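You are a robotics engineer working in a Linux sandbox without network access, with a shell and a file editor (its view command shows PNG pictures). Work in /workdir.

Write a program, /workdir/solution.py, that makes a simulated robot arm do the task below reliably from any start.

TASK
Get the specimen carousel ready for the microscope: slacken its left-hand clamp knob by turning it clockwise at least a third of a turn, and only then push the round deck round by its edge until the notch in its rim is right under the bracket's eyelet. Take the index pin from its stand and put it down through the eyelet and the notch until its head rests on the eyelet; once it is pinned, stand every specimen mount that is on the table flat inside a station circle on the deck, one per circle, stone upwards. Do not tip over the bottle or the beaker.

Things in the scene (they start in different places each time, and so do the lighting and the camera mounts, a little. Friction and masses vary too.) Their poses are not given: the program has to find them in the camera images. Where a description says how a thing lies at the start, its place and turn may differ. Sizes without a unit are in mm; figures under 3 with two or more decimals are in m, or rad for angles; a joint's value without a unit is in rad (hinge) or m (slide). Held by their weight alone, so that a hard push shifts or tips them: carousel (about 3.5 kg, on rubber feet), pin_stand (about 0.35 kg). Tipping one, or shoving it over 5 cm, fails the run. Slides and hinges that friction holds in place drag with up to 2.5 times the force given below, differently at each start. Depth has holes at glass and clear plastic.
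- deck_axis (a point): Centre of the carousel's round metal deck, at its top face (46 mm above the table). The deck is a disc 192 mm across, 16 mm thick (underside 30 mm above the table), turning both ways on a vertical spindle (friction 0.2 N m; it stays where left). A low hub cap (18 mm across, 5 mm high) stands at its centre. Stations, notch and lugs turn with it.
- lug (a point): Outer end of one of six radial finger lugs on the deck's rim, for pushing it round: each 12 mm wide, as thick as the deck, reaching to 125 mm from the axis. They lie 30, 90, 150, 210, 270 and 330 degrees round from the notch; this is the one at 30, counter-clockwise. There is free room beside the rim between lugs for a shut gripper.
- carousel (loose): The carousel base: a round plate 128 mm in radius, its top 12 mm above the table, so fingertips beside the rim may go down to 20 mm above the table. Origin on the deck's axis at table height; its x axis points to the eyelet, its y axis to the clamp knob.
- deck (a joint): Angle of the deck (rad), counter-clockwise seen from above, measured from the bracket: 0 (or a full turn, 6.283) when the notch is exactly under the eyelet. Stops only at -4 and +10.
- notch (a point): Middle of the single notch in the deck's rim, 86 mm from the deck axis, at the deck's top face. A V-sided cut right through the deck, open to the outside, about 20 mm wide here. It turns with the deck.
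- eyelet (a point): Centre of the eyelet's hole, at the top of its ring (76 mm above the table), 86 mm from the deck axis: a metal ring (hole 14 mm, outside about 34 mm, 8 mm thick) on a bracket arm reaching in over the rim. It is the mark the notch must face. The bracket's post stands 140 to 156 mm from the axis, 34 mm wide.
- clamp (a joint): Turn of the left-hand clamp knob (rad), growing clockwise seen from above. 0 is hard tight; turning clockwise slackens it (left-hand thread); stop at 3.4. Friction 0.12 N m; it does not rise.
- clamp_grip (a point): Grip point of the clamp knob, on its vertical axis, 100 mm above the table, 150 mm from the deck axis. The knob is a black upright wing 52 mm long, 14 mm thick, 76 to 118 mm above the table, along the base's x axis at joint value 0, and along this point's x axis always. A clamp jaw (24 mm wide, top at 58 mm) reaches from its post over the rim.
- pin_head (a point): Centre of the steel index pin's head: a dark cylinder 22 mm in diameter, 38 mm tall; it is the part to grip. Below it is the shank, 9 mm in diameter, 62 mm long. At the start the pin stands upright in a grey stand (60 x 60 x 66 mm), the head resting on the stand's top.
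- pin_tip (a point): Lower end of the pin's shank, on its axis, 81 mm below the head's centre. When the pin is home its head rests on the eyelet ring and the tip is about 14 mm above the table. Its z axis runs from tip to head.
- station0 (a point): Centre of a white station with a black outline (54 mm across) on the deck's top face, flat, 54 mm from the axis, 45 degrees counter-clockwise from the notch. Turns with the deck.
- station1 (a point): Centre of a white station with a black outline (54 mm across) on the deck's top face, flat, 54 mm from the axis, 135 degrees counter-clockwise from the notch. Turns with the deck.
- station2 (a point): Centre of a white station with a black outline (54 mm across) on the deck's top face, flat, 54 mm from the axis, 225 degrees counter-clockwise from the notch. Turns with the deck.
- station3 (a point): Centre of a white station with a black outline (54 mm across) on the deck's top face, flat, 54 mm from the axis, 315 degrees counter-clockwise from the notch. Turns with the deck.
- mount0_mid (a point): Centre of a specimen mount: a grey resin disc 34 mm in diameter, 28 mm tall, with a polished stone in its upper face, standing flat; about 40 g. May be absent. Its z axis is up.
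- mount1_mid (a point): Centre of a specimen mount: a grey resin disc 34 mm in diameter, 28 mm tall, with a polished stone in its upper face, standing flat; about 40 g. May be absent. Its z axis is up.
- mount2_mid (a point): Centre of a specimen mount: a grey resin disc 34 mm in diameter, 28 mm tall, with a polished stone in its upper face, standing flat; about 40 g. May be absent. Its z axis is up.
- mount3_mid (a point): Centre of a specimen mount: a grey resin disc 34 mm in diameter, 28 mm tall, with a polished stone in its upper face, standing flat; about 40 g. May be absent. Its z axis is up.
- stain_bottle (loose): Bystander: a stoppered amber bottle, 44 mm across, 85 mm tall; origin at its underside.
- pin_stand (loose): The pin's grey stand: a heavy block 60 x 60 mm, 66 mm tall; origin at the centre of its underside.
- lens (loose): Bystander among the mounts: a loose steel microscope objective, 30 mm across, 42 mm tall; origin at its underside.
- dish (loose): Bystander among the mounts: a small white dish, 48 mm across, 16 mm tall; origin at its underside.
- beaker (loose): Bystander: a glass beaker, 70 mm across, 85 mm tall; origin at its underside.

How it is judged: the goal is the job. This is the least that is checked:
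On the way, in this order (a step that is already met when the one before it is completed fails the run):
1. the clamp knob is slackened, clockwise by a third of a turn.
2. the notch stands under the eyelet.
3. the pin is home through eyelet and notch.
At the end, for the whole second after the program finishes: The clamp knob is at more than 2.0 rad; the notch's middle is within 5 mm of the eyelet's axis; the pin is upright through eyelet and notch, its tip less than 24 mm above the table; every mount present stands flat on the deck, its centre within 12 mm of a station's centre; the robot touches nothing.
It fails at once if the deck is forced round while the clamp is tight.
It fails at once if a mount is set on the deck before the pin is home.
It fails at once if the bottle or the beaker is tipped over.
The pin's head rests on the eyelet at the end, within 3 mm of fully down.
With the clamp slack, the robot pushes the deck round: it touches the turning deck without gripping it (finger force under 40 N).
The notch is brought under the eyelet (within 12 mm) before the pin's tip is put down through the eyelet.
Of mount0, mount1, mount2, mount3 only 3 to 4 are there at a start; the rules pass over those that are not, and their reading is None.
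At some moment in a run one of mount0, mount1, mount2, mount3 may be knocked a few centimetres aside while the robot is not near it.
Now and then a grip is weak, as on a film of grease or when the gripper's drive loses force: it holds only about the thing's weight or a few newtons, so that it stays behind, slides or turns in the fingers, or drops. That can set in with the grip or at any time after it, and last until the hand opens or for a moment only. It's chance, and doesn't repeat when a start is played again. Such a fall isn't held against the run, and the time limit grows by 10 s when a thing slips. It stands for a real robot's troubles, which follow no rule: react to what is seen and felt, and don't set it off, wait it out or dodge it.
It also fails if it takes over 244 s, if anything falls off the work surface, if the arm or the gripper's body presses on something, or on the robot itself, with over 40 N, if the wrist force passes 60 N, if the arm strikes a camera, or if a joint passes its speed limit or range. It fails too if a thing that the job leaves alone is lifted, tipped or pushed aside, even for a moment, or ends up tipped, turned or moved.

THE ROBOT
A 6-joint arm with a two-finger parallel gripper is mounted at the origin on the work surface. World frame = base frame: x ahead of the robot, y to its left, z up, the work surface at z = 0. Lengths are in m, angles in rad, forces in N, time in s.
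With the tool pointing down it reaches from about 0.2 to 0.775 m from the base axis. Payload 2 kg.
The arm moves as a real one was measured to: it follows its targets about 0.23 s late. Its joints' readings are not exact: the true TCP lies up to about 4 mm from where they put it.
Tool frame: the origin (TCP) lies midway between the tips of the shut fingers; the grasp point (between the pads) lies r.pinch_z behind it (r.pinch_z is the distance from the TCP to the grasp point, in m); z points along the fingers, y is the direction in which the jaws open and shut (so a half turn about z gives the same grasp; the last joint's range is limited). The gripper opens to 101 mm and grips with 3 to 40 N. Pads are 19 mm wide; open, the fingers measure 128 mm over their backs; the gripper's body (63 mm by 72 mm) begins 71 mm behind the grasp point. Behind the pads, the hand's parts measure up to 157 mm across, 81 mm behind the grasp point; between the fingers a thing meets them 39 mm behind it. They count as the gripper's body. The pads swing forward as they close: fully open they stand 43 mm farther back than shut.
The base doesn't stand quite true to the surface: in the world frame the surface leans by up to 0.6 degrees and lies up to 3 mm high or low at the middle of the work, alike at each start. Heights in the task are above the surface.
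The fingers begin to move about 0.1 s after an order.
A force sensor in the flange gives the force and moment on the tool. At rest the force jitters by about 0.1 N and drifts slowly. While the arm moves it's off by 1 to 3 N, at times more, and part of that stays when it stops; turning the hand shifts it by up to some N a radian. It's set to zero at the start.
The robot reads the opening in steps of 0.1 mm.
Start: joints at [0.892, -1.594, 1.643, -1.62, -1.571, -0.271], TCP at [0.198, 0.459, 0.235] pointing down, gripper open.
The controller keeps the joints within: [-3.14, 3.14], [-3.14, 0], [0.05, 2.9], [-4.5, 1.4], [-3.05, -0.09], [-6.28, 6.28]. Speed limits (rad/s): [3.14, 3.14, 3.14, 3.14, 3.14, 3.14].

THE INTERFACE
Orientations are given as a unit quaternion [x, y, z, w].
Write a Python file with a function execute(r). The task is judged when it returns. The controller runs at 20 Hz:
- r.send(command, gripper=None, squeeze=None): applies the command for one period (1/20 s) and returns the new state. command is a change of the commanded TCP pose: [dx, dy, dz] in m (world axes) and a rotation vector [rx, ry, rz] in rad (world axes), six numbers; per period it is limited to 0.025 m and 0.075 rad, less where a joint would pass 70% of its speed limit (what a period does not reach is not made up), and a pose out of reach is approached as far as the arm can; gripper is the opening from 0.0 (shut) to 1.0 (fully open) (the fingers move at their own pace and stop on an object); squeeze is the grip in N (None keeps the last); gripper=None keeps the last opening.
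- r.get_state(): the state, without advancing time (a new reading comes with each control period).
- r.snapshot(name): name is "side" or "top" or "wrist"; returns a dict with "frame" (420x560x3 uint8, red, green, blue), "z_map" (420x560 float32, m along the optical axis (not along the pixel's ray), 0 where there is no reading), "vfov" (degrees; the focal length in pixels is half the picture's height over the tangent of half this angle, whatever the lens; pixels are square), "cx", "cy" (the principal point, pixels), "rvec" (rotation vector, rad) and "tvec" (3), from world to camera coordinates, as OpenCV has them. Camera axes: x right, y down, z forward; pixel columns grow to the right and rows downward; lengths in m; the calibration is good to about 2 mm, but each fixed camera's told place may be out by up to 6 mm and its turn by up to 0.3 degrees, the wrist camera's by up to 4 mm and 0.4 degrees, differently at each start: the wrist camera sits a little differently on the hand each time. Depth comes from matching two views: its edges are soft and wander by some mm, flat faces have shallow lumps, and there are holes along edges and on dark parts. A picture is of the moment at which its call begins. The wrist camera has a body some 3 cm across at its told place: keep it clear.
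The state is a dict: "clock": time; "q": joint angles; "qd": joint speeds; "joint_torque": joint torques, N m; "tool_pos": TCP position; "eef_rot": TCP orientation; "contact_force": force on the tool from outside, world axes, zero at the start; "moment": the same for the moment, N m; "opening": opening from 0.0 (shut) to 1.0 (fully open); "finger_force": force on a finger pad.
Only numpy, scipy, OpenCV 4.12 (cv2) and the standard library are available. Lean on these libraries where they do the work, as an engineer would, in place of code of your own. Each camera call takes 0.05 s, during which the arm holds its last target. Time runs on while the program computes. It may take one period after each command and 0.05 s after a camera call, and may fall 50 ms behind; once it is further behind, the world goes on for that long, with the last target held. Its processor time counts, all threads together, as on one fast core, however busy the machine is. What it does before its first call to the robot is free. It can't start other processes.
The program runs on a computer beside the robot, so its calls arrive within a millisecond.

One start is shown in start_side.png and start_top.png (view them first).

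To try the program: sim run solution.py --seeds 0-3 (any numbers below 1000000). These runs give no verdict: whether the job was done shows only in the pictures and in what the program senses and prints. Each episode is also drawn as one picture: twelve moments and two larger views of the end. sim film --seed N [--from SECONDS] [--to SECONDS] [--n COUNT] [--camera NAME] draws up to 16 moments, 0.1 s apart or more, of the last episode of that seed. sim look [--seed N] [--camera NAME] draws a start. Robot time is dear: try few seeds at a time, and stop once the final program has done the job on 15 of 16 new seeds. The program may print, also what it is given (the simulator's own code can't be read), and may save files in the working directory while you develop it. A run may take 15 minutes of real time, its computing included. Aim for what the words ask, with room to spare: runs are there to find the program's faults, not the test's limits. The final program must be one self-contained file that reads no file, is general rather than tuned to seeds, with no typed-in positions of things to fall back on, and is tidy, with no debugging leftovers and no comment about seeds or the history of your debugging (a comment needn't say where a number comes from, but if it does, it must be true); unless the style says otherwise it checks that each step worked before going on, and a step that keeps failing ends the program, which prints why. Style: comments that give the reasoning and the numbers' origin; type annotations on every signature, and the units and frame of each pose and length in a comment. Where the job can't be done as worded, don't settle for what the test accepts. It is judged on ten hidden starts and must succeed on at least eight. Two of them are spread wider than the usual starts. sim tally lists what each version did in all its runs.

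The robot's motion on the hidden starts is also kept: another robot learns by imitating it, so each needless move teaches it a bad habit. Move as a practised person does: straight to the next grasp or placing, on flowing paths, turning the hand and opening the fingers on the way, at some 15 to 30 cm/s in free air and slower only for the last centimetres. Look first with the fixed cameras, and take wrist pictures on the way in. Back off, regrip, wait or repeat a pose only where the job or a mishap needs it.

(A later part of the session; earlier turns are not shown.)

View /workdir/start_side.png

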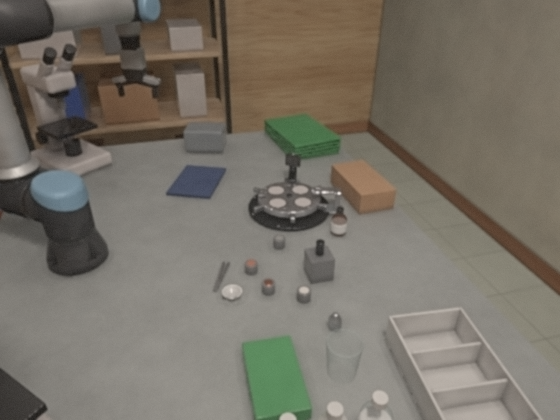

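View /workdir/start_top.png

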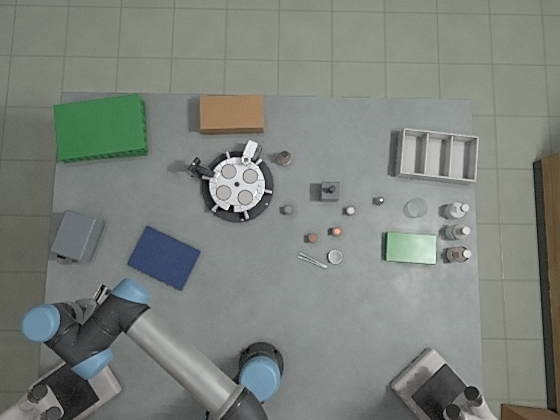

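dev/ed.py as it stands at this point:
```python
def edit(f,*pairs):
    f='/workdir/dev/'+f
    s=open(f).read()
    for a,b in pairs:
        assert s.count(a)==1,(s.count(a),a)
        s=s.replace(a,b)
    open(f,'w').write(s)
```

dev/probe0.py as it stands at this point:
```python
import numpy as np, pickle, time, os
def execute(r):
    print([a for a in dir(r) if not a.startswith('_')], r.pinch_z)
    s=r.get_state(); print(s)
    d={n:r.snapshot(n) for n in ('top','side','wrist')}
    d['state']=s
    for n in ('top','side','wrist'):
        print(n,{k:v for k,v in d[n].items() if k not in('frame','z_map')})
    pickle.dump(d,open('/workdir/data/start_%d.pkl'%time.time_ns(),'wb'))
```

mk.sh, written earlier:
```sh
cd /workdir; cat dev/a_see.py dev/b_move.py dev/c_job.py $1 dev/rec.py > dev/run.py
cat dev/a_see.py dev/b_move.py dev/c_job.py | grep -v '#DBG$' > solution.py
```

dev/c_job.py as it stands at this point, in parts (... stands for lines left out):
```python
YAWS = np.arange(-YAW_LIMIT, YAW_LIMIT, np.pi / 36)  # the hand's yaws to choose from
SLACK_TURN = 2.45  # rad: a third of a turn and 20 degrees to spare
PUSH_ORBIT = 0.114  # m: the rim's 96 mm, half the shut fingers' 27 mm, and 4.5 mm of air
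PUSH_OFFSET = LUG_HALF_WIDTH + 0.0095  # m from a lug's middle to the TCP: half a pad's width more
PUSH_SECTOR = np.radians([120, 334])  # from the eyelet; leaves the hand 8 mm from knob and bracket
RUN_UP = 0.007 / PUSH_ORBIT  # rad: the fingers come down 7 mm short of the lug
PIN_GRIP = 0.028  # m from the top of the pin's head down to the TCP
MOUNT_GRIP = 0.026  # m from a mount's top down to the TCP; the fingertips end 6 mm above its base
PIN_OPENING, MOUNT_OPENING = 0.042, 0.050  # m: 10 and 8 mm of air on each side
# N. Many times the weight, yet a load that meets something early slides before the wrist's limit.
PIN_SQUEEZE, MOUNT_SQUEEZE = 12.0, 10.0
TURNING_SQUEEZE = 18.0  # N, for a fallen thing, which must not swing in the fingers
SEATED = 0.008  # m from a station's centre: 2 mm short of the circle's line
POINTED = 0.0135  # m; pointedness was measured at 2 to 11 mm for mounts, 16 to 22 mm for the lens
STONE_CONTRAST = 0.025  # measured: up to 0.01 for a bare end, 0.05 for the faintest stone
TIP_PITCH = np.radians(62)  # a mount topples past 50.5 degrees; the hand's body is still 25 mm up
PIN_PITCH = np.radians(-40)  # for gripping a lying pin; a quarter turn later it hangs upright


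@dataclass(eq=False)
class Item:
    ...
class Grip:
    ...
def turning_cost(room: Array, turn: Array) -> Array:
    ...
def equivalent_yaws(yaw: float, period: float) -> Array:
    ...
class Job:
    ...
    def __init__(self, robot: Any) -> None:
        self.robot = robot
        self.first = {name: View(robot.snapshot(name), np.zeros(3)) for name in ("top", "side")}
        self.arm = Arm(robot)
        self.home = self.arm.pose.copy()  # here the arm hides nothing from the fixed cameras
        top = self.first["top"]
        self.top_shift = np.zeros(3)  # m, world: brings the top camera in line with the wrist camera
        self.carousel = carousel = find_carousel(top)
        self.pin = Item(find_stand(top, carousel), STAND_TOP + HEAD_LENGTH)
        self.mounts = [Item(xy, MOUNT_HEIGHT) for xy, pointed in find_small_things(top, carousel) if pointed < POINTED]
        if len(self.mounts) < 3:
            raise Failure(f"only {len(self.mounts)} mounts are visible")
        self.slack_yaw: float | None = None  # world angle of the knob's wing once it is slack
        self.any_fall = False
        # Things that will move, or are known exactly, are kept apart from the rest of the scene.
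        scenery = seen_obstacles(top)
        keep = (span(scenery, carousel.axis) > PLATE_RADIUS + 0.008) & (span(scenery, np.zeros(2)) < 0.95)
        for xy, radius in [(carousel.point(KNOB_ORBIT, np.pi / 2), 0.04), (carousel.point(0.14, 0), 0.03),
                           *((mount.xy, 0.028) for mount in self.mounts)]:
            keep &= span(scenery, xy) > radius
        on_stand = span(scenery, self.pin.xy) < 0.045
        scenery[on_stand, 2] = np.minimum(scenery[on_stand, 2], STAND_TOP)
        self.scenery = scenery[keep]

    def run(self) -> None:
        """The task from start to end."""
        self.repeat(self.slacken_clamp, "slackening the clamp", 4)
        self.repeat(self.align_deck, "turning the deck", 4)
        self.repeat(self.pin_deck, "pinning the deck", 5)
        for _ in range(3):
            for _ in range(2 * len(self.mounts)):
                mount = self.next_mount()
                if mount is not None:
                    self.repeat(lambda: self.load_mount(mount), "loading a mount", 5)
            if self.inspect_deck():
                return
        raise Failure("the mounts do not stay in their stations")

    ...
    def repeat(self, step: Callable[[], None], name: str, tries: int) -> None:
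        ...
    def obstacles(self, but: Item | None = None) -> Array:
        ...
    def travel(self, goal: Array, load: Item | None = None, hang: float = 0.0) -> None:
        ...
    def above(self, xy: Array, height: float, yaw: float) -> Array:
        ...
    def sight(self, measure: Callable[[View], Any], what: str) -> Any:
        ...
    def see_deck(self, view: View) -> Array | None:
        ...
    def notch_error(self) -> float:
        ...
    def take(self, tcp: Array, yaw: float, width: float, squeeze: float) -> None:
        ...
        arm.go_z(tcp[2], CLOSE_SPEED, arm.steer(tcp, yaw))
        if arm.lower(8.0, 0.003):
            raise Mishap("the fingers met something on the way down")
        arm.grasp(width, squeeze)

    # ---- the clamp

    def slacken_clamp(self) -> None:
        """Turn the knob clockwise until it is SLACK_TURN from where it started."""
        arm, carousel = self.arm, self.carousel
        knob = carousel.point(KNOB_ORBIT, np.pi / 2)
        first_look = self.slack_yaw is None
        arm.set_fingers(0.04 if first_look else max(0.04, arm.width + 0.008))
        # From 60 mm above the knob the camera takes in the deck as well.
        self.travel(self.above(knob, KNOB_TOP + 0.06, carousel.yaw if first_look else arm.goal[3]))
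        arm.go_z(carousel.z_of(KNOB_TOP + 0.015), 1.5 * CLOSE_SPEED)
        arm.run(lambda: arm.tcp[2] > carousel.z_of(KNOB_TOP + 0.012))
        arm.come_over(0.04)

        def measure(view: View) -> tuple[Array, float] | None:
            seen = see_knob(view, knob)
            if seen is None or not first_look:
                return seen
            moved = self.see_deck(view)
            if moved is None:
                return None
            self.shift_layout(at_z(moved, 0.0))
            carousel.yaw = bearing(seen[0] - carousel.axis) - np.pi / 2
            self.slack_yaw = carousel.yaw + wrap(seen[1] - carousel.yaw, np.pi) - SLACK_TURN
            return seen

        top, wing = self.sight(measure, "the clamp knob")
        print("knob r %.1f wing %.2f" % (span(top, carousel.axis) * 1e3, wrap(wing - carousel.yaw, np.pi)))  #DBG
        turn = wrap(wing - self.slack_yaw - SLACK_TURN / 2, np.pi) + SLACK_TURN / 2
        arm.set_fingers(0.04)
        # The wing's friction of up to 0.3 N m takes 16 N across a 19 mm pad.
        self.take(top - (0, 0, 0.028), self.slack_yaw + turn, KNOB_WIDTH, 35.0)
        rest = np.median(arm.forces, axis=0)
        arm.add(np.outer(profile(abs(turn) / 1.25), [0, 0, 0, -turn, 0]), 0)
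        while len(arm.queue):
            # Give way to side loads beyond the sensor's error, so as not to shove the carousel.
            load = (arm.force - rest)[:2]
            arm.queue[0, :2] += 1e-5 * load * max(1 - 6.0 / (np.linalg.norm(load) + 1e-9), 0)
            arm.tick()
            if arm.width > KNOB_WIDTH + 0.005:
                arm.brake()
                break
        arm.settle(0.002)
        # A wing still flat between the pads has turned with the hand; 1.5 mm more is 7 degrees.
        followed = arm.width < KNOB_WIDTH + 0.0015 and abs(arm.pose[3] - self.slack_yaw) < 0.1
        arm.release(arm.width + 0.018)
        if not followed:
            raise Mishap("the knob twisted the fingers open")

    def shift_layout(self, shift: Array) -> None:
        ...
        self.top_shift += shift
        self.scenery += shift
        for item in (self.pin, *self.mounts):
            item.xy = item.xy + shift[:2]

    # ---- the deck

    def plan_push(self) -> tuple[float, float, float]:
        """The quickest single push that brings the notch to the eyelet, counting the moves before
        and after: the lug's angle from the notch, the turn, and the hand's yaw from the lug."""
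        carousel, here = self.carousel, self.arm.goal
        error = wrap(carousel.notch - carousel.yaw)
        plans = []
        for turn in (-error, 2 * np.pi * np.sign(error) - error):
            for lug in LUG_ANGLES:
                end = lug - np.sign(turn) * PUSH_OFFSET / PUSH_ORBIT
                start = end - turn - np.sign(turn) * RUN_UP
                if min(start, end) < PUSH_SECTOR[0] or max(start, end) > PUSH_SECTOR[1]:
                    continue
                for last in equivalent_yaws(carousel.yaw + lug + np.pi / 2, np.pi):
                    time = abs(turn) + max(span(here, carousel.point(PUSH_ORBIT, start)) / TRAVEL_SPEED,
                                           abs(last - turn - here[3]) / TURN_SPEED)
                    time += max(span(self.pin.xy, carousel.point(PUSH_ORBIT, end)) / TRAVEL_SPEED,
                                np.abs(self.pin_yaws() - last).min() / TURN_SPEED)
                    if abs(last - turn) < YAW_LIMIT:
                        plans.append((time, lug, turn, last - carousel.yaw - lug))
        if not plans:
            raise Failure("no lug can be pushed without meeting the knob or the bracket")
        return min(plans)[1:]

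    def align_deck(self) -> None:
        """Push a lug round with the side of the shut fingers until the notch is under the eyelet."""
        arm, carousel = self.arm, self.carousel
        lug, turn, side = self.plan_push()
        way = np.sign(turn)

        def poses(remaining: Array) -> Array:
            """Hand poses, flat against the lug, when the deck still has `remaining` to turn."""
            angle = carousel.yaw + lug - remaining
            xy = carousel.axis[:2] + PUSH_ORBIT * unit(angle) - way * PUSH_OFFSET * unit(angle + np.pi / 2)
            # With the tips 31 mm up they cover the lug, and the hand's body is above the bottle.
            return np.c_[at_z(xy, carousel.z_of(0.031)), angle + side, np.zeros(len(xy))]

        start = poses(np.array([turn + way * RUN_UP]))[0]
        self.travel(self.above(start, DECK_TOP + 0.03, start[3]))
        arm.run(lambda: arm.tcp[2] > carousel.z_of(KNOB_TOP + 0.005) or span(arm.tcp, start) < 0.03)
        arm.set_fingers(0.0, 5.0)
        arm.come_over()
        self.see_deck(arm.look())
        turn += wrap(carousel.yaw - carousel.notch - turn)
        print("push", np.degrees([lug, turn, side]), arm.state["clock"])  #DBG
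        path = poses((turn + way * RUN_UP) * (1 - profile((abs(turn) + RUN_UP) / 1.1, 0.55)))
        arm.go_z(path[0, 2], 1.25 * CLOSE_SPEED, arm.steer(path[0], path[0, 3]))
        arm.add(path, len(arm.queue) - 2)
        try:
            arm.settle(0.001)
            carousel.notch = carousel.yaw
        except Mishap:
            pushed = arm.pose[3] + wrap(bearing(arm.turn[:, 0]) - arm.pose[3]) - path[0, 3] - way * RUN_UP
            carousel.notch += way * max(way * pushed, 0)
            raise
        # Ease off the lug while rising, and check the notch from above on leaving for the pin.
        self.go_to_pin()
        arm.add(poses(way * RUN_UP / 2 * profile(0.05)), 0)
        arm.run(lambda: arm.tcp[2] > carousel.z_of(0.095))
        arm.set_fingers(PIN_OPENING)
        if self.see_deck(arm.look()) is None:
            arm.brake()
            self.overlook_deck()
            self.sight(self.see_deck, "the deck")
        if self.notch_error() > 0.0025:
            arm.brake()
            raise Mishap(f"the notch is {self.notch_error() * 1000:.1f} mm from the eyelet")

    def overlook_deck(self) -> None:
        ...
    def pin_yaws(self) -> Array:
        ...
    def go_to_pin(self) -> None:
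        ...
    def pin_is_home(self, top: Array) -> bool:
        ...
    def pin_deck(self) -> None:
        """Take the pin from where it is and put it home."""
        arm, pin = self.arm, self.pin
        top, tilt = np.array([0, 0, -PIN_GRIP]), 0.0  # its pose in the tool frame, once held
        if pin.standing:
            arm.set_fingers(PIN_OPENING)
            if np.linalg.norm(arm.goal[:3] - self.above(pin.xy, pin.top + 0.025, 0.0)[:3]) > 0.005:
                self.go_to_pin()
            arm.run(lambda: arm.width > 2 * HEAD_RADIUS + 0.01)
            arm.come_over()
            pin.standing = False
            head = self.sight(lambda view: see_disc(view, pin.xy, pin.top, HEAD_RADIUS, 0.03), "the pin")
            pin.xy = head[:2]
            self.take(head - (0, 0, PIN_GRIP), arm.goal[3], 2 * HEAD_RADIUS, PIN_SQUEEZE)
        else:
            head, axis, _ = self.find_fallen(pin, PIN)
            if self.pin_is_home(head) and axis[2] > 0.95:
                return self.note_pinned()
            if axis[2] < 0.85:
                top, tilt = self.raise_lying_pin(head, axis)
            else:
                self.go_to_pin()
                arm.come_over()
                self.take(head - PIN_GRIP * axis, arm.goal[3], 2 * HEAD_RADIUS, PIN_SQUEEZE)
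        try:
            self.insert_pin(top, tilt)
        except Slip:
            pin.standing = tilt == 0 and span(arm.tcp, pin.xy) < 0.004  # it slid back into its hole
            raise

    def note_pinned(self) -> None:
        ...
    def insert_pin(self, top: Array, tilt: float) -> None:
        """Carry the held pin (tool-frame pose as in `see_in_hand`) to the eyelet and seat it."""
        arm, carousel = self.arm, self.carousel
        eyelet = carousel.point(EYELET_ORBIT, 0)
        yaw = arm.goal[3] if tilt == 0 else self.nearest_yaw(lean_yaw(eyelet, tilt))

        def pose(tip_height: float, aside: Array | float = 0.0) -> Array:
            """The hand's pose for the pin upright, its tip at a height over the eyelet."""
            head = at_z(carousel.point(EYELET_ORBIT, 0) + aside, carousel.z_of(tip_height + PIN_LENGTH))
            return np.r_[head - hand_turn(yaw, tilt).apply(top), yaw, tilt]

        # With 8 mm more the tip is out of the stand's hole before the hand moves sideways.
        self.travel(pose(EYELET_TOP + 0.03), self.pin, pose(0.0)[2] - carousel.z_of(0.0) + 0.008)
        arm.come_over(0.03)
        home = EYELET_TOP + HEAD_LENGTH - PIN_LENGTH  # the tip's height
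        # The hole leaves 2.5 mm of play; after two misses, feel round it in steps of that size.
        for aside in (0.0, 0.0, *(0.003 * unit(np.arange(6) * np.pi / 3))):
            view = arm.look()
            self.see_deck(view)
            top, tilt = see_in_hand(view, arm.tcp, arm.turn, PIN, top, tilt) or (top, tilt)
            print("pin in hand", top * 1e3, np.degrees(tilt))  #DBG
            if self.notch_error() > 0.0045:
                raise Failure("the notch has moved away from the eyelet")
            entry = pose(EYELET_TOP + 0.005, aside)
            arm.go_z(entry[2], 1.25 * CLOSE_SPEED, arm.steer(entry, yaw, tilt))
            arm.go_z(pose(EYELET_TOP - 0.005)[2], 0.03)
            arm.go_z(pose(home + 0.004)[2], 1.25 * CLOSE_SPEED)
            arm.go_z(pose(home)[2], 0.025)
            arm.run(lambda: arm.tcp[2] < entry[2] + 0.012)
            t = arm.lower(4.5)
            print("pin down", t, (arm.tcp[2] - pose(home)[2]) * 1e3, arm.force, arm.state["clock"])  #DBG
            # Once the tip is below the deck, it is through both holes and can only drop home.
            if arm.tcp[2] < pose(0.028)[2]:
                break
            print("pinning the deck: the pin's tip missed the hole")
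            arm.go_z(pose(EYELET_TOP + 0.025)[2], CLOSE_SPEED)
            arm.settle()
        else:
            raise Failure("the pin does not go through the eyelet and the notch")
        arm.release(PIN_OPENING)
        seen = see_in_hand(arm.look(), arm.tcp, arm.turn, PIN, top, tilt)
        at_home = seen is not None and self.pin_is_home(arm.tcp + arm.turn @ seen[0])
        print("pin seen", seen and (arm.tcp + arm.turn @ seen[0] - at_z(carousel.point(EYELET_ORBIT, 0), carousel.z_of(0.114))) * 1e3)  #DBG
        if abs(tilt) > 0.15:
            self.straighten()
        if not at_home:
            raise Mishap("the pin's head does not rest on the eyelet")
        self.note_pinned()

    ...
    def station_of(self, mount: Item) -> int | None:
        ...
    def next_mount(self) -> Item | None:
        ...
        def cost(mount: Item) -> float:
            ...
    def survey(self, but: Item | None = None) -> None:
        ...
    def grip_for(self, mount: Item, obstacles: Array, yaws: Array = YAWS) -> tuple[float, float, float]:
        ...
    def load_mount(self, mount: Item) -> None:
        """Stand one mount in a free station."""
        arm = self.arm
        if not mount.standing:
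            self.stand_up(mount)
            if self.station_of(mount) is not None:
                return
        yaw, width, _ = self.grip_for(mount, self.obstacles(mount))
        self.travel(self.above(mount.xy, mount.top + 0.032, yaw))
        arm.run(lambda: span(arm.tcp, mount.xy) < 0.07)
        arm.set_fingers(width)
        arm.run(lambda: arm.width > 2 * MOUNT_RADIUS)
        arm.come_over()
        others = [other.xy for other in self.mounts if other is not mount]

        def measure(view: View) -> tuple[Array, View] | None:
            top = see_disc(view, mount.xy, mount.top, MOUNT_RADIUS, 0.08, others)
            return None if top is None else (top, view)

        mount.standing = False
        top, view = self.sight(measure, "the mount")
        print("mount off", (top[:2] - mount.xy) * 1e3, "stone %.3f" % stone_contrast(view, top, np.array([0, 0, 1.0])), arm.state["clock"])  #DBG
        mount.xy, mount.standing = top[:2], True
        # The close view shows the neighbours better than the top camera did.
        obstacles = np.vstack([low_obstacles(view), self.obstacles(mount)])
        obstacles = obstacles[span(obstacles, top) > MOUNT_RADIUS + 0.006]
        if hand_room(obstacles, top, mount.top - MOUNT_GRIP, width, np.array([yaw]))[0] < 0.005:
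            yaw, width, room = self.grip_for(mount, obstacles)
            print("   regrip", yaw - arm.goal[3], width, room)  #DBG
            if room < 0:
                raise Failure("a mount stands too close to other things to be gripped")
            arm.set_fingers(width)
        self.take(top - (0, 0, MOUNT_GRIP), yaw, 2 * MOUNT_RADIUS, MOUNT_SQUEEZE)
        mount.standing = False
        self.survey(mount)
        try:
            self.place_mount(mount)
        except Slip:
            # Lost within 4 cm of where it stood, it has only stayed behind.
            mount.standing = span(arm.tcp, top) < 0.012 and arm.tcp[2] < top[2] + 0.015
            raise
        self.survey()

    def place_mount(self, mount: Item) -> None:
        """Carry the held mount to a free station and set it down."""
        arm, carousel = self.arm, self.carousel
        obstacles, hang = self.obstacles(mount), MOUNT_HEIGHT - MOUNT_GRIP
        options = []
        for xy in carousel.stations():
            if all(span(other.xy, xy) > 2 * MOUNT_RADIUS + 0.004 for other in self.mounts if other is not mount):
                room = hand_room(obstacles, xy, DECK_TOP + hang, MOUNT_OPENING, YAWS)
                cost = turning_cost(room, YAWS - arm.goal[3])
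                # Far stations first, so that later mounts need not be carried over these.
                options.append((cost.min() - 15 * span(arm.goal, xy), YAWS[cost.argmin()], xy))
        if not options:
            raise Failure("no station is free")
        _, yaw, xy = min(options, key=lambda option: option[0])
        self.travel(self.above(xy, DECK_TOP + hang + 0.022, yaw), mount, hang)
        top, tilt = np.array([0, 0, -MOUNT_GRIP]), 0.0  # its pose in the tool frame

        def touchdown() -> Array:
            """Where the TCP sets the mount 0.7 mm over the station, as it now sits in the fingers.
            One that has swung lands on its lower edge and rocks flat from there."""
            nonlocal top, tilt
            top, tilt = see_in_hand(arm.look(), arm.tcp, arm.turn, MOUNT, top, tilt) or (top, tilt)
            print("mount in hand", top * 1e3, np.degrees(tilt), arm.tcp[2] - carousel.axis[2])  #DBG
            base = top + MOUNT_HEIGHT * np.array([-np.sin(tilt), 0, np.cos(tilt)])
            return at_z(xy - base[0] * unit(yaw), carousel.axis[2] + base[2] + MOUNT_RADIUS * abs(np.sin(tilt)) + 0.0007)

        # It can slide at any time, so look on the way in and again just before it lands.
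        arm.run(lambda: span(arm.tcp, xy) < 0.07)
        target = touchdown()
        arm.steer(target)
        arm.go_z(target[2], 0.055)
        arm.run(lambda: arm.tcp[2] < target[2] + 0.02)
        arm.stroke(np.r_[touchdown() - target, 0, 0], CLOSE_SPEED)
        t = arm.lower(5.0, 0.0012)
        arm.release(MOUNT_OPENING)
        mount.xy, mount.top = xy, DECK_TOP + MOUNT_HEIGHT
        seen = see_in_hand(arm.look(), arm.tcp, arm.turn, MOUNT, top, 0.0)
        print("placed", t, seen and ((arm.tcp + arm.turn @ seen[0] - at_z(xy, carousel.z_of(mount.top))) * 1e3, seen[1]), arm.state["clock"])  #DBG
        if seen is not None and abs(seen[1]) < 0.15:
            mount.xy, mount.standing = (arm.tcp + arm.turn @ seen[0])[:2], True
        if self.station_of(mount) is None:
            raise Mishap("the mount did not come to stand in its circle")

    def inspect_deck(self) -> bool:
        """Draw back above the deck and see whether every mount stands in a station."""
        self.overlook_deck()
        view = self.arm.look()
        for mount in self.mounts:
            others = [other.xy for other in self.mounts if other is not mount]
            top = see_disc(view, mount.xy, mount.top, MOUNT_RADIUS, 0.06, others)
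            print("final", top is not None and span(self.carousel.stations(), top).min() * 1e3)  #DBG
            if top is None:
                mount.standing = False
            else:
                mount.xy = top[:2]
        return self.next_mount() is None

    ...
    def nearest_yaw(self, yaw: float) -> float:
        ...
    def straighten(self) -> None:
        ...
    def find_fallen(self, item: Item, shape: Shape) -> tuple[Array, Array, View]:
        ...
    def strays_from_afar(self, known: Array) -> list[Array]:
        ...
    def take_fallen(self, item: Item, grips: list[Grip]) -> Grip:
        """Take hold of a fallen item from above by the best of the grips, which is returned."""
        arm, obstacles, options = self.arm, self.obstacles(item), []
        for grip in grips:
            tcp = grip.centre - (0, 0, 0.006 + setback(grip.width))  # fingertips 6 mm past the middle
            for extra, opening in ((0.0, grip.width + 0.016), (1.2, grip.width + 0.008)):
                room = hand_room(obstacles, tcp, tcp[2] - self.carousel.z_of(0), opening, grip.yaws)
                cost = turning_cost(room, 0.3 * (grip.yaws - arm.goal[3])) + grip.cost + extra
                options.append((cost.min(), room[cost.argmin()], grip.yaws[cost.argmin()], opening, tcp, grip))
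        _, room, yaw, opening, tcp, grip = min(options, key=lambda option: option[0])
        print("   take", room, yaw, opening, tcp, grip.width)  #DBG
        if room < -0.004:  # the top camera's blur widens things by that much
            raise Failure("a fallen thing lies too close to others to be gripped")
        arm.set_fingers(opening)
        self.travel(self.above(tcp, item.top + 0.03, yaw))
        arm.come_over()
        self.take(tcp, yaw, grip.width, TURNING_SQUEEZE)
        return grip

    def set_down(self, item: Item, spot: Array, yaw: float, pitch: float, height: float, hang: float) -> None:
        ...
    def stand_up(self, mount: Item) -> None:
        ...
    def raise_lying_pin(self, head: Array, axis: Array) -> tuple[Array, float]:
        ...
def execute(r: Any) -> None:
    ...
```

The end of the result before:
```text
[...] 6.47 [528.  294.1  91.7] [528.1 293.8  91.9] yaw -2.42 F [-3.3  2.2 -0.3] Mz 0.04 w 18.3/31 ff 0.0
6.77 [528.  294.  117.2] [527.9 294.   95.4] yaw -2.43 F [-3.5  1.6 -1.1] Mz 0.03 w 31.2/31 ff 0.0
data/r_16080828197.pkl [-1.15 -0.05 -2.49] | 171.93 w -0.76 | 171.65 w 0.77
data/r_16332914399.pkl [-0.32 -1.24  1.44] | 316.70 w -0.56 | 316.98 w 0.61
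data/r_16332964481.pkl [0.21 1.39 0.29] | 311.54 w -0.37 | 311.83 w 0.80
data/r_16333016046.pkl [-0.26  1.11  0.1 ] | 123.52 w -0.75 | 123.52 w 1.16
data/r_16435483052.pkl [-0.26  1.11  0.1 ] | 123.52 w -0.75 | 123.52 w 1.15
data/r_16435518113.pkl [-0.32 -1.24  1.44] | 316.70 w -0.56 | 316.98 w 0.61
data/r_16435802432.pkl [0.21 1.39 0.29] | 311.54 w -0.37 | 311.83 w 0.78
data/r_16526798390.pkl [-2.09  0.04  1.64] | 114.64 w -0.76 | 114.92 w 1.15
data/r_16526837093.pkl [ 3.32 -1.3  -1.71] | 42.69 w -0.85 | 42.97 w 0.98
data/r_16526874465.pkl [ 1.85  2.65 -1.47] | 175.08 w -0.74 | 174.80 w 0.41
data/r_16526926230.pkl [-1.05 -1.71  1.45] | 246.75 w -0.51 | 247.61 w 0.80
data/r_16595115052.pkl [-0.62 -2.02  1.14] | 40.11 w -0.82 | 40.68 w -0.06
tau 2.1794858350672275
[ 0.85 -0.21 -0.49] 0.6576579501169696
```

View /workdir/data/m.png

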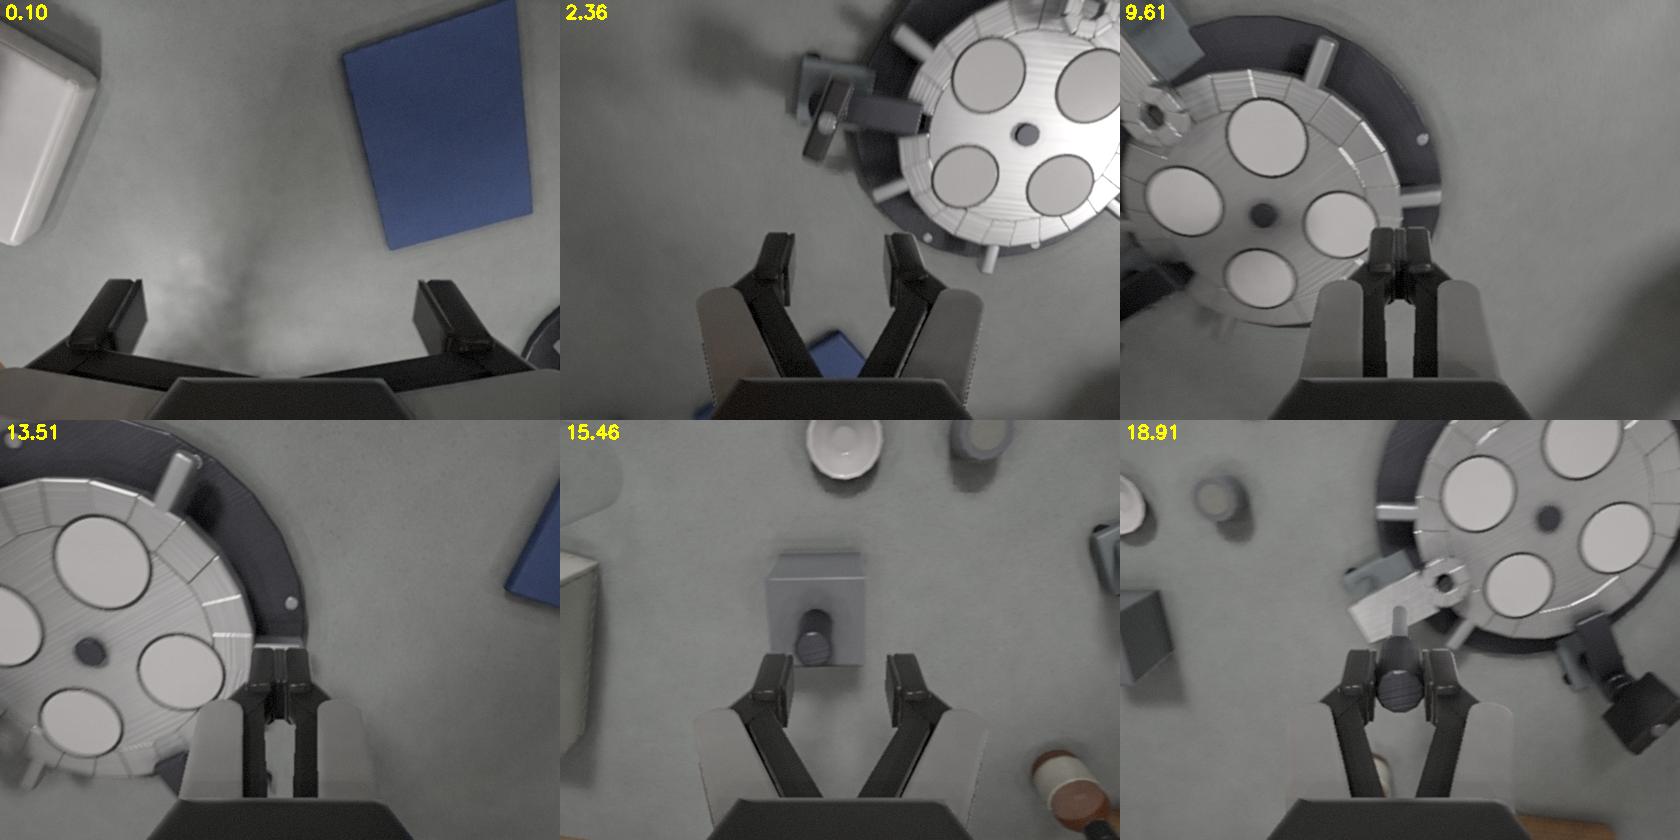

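```bash
cd /workdir; python3 - <<'E'
import sys; sys.path.insert(0,'dev')
from ed import edit
edit('c_job.py',
('''        self.mounts = [Item(xy, MOUNT_HEIGHT) for xy, pointed in find_small_things(top, carousel) if pointed < POINTED]
        if len(self.mounts) < 3:
            raise Failure(f"only {len(self.mounts)} mounts are visible")
''','''        things = sorted(find_small_things(top, carousel), key=lambda thing: thing[1])
        if things and things[-1][1] > POINTED:
            things.pop()  # the one lens
        self.mounts = [Item(xy, MOUNT_HEIGHT) for xy, _ in things[:len(STATION_ANGLES)]]
        if len(self.mounts) < 3:
            raise Failure(f"only {len(self.mounts)} mounts are visible")
'''),("POINTED = 0.0135","POINTED = 0.012"),
('''                mount = self.next_mount()
                if mount is not None:
                    self.repeat(lambda: self.load_mount(mount), "loading a mount", 5)
''','''                self.survey()
                mount = self.next_mount()
                if mount is None:
                    break
                self.repeat(lambda: self.load_mount(mount), "loading a mount", 6)
'''),
('''            raise
        self.survey()
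''','''            raise
'''),
('''        self.travel(self.above(knob, KNOB_TOP + 0.06, carousel.yaw if first_look else arm.goal[3]))
''','''        self.travel(self.above(knob, KNOB_TOP + 0.06, self.knob_yaw(knob) if first_look else arm.goal[3]))
'''),("arm.come_over(0.04)","arm.come_over(0.03)"),
('''            carousel.yaw = bearing(seen[0] - carousel.axis) - np.pi / 2
            self.slack_yaw = carousel.yaw + wrap(seen[1] - carousel.yaw, np.pi) - SLACK_TURN
''','''            carousel.yaw = wrap(bearing(seen[0] - carousel.axis) - np.pi / 2)
            self.slack_yaw = arm.goal[3] + wrap(seen[1] - arm.goal[3], np.pi) - SLACK_TURN
'''),("# world angle of the knob's wing once it is slack","# the hand's yaw, on the knob, once that is slack"),
('''    def slacken_clamp(self)''','''    def knob_yaw(self, knob: Array) -> float:
        """Of the half turns that fit the wing, the one needing least turning up to the push."""
        def cost(yaw: float) -> float:
            return abs(yaw - self.arm.goal[3]) / TURN_SPEED + self.plan_push(np.r_[knob, 0.0, yaw - SLACK_TURN])[0]

        return min((yaw for yaw in equivalent_yaws(self.carousel.yaw, np.pi) if yaw - SLACK_TURN > -YAW_LIMIT), key=cost)

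    def slacken_clamp(self)'''),
("1 - 6.0 /","1 - 5.0 /"),
('''    def plan_push(self) -> tuple[float, float, float]:
        """The quickest single push that brings the notch to the eyelet, counting the moves before
        and after: the lug's angle from the notch, the turn, and the hand's yaw from the lug."""
        carousel, here = self.carousel, self.arm.goal
''','''    def plan_push(self, here: Array) -> tuple[float, float, float, float]:
        """The quickest single push from the pose `here` that brings the notch to the eyelet: the
        time (s) up to reaching the pin, the lug's angle from the notch, the deck's turn, and the
        hand's yaw from the lug's direction."""
        carousel = self.carousel
'''),
('''                    time = abs(turn) + max(span(here, carousel.point(PUSH_ORBIT, start)) / TRAVEL_SPEED,
                                           abs(last - turn - here[3]) / TURN_SPEED)
                    time += max(span(self.pin.xy, carousel.point(PUSH_ORBIT, end)) / TRAVEL_SPEED,
                                np.abs(self.pin_yaws() - last).min() / TURN_SPEED)
                    if abs(last - turn) < YAW_LIMIT:
                        plans.append((time, lug, turn, last - carousel.yaw - lug))
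''','''                    time = abs(turn) / PUSH_SPEED
                    time += np.hypot(span(here, carousel.point(PUSH_ORBIT, start)) / TRAVEL_SPEED,
                                     (last - turn - here[3]) / TURN_SPEED)
                    time += np.hypot(span(self.pin.xy, carousel.point(PUSH_ORBIT, end)) / TRAVEL_SPEED,
                                     np.abs(self.pin_yaws() - last).min() / TURN_SPEED)
                    if abs(last - turn) < YAW_LIMIT:
                        plans.append((time, lug, turn, last - carousel.yaw - lug))
'''),("return min(plans)[1:]","return min(plans)"),("lug, turn, side = self.plan_push()","_, lug, turn, side = self.plan_push(arm.goal)"),
("RUN_UP) / 1.1, 0.55","RUN_UP) / PUSH_SPEED, 0.55"),("RUN_UP = ","PUSH_SPEED = 1.1  # rad/s; braked gently, the deck's friction keeps it from coasting on\nRUN_UP = "),
('''            arm.come_over()
            pin.standing = False''','''            arm.come_over(0.04)
            pin.standing = False'''),
("        arm.come_over(0.03)\n        home =","        arm.come_over(0.045)\n        home ="),
('''        arm.run(lambda: arm.width > 2 * MOUNT_RADIUS)
        arm.come_over()
''','''        arm.run(lambda: arm.width > 2 * MOUNT_RADIUS)
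        arm.come_over(0.03)
'''),
("MOUNT_RADIUS, 0.08, others)","MOUNT_RADIUS, 0.1, others)"),
('''        mount.xy, mount.standing = top[:2], True
        # The close''','''        knocked = span(top, mount.xy) > 0.02  # twice the top camera's error
        mount.xy, mount.standing = top[:2], True
        if knocked:
            raise Mishap("it has been knocked aside")
        # The close'''),
("if room < 0:\n","if room < -BLUR:\n"),("if room < -0.004:  # the top camera's blur widens things by that much","if room < -BLUR:"),
("SEATED = ","BLUR = 0.003  # m, about a pixel: things look this much wider to the top camera\nSEATED = "),
('''        self.travel(self.above(xy, DECK_TOP + hang + 0.022, yaw), mount, hang)
''','''        self.travel(self.above(xy, DECK_TOP + MOUNT_HEIGHT + hang + 0.005, yaw), mount, hang)
        arm.run(lambda: span(arm.tcp, xy) < 0.055)
        view = arm.look()
        self.track_on_deck(view, mount)
        if any(span(other.xy, xy) < MOUNT_SPACING for other in self.mounts if other is not mount):
            print("another mount has been knocked into the way")
            return self.place_mount(mount)
'''),
("span(other.xy, xy) > 2 * MOUNT_RADIUS + 0.004","span(other.xy, xy) >= MOUNT_SPACING"),
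("BLUR = 0.003","MOUNT_SPACING = 2 * MOUNT_RADIUS + 0.004  # m between centres; half the stations' 76 mm\nBLUR = 0.003"),
("def touchdown() -> Array:","def touchdown(view: View) -> Array:"),("see_in_hand(arm.look(), arm.tcp, arm.turn, MOUNT, top, tilt) or","see_in_hand(view, arm.tcp, arm.turn, MOUNT, top, tilt) or"),
('''        arm.run(lambda: span(arm.tcp, xy) < 0.07)
        target = touchdown()
''','''        target = touchdown(view)
'''),("touchdown() - target","touchdown(arm.look()) - target"),("arm.go_z(target[2], 0.055)","arm.go_z(target[2], 0.065)"),
('''        view = self.arm.look()
        for mount in self.mounts:
            others = [other.xy for other in self.mounts if other is not mount]
            top = see_disc(view, mount.xy, mount.top, MOUNT_RADIUS, 0.06, others)
            print("final", top is not None and span(self.carousel.stations(), top).min() * 1e3)  #DBG
            if top is None:
                mount.standing = False
            else:
                mount.xy = top[:2]
        return''','''        for mount in self.track_on_deck(self.arm.look()):
            mount.standing = False
        print("final", [round(span(self.carousel.stations(), m.xy).min() * 1e3, 1) if m.standing else None for m in self.mounts])  #DBG
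        return'''),
('''    def inspect_deck(''','''    def track_on_deck(self, view: View, held: Item | None = None) -> list[Item]:
        """Update where the mounts on the deck stand from a wrist picture; returns those not seen."""
        unseen = []
        for mount in self.mounts:
            if mount is not held and mount.top > DECK_TOP:
                others = [other.xy for other in self.mounts if other not in (mount, held)]
                top = see_disc(view, mount.xy, mount.top, MOUNT_RADIUS, 0.08, others)
                if top is None:
                    unseen.append(mount)
                else:
                    mount.xy = top[:2]
        return unseen

    def inspect_deck('''))
E
cat > dev/hook_k.py <<'E'


_H=dict(n=0,t=0,held=False,left=0)
def _hook(s,c,g,sq):
    st=s.r.get_state(); held=st['finger_force']>6 and st['opening']>.08
    if held and not _H['held']: _H['n']+=1; _H['t']=0
    _H['held']=held; _H['t']+=1
    if held and _H['n']==1 and _H['t']==22: _H['left']=1; print('HOOK weak',st['clock'])
    if _H['left'] and g>0: _H['left']=0
    if _H['left']: sq=3.0
    return c,g,sq
E
sh dev/mk.sh dev/hook_k.py; sed -i 's/for aside in (0.0, 0.0, /for aside in (np.array([.006,0]), 0.0, /' dev/run.py; sim run dev/run.py --seeds 14-17 | grep -v "in hand\|placed False"; sim run dev/probe0.py --seeds 20-43 | grep -c ran
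```

```text
seed 14: ran (54.78 s, 0.18 s of it while the program computed)
  peaks (forces smoothed over 0.04 s; joint_speed as a share of its limit): {'wrist_N': 26.49, 'joint_speed': 0.52}
  printed:
       deck moved [ 5.5    -1.75   -2.5358] notch -147.39 1.525
    knob r 149.8 wing -0.14
    HOOK weak 4.375
    slackening the clamp: the knob twisted the fingers open
       at 5.225 [0.385  0.2715 0.0918]
    knob r 149.2 wing -1.29
       deck moved [ 2.     -1.25    1.1818] notch -145.47 10.975
    push [ 330.      145.4733 -270.    ] 10.975
       deck moved [-1.25    0.25   -1.3837] notch 0.00 15.775
       deck moved [ 0.     -0.25    0.1493] notch -0.29 20.075
    pin down True 61.36369936590314 [ 0.1205 -0.0836 11.359 ] 21.325
    pinning the deck: the pin's tip missed the hole
       deck moved [0.     0.     0.0706] notch -0.29 22.125
    pin down False 0.8570950055243609 [ 0.1594  0.5304 -1.1233] 24.175
    pin seen [ 0.057  -0.0602 -0.0501]
    mount off [-1.2838 -1.5261] stone 0.546 25.825
    mount off [-1.7407 -5.4645] stone 0.299 32.325
    mount off [-1.1686 -4.8996] stone 0.259 40.075
       regrip -0.1745329251994363 0.05 0.006999088582135611
    final [np.float64(1.5), np.float64(41.8), np.float64(1.0)]
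    mount off [-0.6678  0.9429] stone 0.288 48.025
    final [np.float64(1.0), np.float64(1.4), np.float64(0.9)]
    Done: clamp slack, deck pinned, every mount in a station.
    /workdir/data/r_16738284889.pkl end 53.375
seed 15: ran (57.95 s, 0.05 s of it while the program computed)
  peaks (forces smoothed over 0.04 s; joint_speed as a share of its limit): {'wrist_N': 26.07, 'joint_speed': 0.51}
  printed:
       deck moved [ 3.5    -1.5     2.1538] notch -162.25 1.85
    knob r 149.1 wing -0.02
    HOOK weak 4.45
    slackening the clamp: the knob twisted the fingers open
       at 5.4 [0.5474 0.3305 0.0924]
    knob r 150.3 wing -1.16
       deck moved [ 1.25   -1.5     1.2292] notch -162.05 10.85
    push [ 330.      162.0493 -270.    ] 10.85
       deck moved [-1.75   -0.5    -0.7967] notch 0.57 15.85
       deck moved [ 2.      1.     -0.2275] notch 0.00 20.1
    pin down True 61.60544758766845 [-2.3442 -0.2125 12.303 ] 21.4
    pinning the deck: the pin's tip missed the hole
       deck moved [-1.     -2.      0.0991] notch 0.00 22.2
    pin down False 0.855855539663164 [-1.4314  0.5589  0.0096] 24.3
    pin seen [-0.0453  0.056   0.2072]
    mount off [ 1.4863 -2.3294] stone 0.298 26.05
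    a mount has been knocked aside
       from [ 0.5726 -0.3055] to [ 0.5965 -0.3227  0.0188] 30.65
    mount off [-0.1347 -1.96  ] stone 0.464 32.2
       regrip -0.3490658503988653 0.05 0.009263920169458262
    a mount has been knocked aside
       from [ 0.5962 -0.3222] to [ 0.6314 -0.3431  0.0221] 34.35
    mount off [ 2.6914 -1.6847] stone 0.701 40.2
    mount off [ 2.7582 -4.3861] stone 0.015 47.8
    another mount has been knocked into the way
    final [np.float64(2.2), np.float64(0.8), np.float64(1.3), np.float64(1.6)]
    Done: clamp slack, deck pinned, every mount in a station.
    /workdir/data/r_16738506653.pkl end 56.6
seed 16: ran (59.23 s, 0.12 s of it while the program computed)
  peaks (forces smoothed over 0.04 s; joint_speed as a share of its limit): {'wrist_N': 28.37, 'joint_speed': 0.45}
  printed:
       deck moved [4.75   8.     5.0328] notch -150.22 2.0167
    knob r 149.9 wing -0.01
    HOOK weak 4.5667
    slackening the clamp: the knob twisted the fingers open
       at 6.2667 [0.5863 0.3744 0.0934]
    knob r 149.0 wing 0.84
       deck moved [ 1.     -1.      0.1999] notch -150.74 10.7167
    push [ 330.      150.7374 -270.    ] 10.7167
       deck moved [-0.5     0.5    -0.8299] notch 0.00 15.5167
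       deck moved [ 0.5    -0.25   -0.0221] notch 0.00 20.3667
    pin down True 59.985845851025495 [ 0.5584  0.7228 13.4768] 21.7167
    pinning the deck: the pin's tip missed the hole
       deck moved [-0.5    0.5   -0.039] notch 0.00 22.5167
    pin down False 0.8340386124589122 [1.2868 0.7919 0.371 ] 24.6667
    pin seen [ 0.1733 -0.5714  0.5893]
    mount off [0.7629 1.9963] stone 0.590 26.8667
    mount off [3.5042 0.3546] stone 0.205 34.2167
    mount off [ 1.3541 -1.7182] stone 0.363 42.7167
    mount off [-0.2376  0.6036] stone 0.078 50.7167
    final [np.float64(0.5), np.float64(1.8), np.float64(0.3), np.float64(1.1)]
    Done: clamp slack, deck pinned, every mount in a station.
    /workdir/data/r_16738475138.pkl end 57.8667
seed 17: ran (61.67 s, 0.22 s of it while the program computed)
  peaks (forces smoothed over 0.04 s; joint_speed as a share of its limit): {'wrist_N': 28.66, 'joint_speed': 0.39}
  printed:
       deck moved [ 9.5   -6.25   3.143] notch 110.18 2.0667
    knob r 151.0 wing -0.10
    HOOK weak 4.7167
    slackening the clamp: the knob twisted the fingers open
       at 5.5667 [0.5686 0.2985 0.0921]
    knob r 150.7 wing -1.23
       deck moved [ 1.25    0.5    -0.2934] notch 109.70 11.3167
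    push [ 210.     -109.6977 -450.    ] 11.3167
       deck moved [ 0.75   -1.75    1.1812] notch -1.15 15.6167
       deck moved [-0.75    1.75   -1.6846] notch -1.15 20.9167
    pin down True 62.139496160001165 [-1.726  -0.6416 12.8965] 22.2167
    pinning the deck: the pin's tip missed the hole
       deck moved [ 0.      0.     -0.1081] notch -1.15 22.9667
    pin down True 1.0819129858081618 [-2.5365 -0.4528  7.5665] 25.1167
    pin seen [ 0.4329 -0.9932  0.9321]
    mount off [ 0.1352 -0.8108] stone 0.370 26.8167
    loading a mount: the load slipped out of the fingers
       at 29.1167 [ 0.4837 -0.0454  0.0379]
    mount off [ 0.0193 -0.1447] stone 0.126 29.5167
    mount off [0.3643 0.5746] stone 0.342 35.8667
    a mount has been knocked aside
       from [ 0.5251 -0.2691] to [ 0.4684 -0.2612  0.0179] 37.4667
    mount off [ 2.6686 -2.0072] stone 0.160 43.5667
    mount off [-0.7935 -0.5252] stone 0.555 50.8667
    loading a mount: the load slipped out of the fingers
       at 53.0667 [ 0.5971 -0.3105  0.0383]
    mount off [-0.4008  0.2014] stone 0.564 53.4667
    final [np.float64(0.5), np.float64(1.5), np.float64(0.7), np.float64(1.2)]
    Done: clamp slack, deck pinned, every mount in a station.
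    /workdir/data/r_16738283110.pkl end 60.2667
seed 14 drawn, picture: /workdir/pics/film_42_14.png
seed 15 drawn, picture: /workdir/pics/film_42_15.png
seed 16 drawn, picture: /workdir/pics/film_42_16.png
seed 17 drawn, picture: /workdir/pics/film_42_17.png
4 run
24
```

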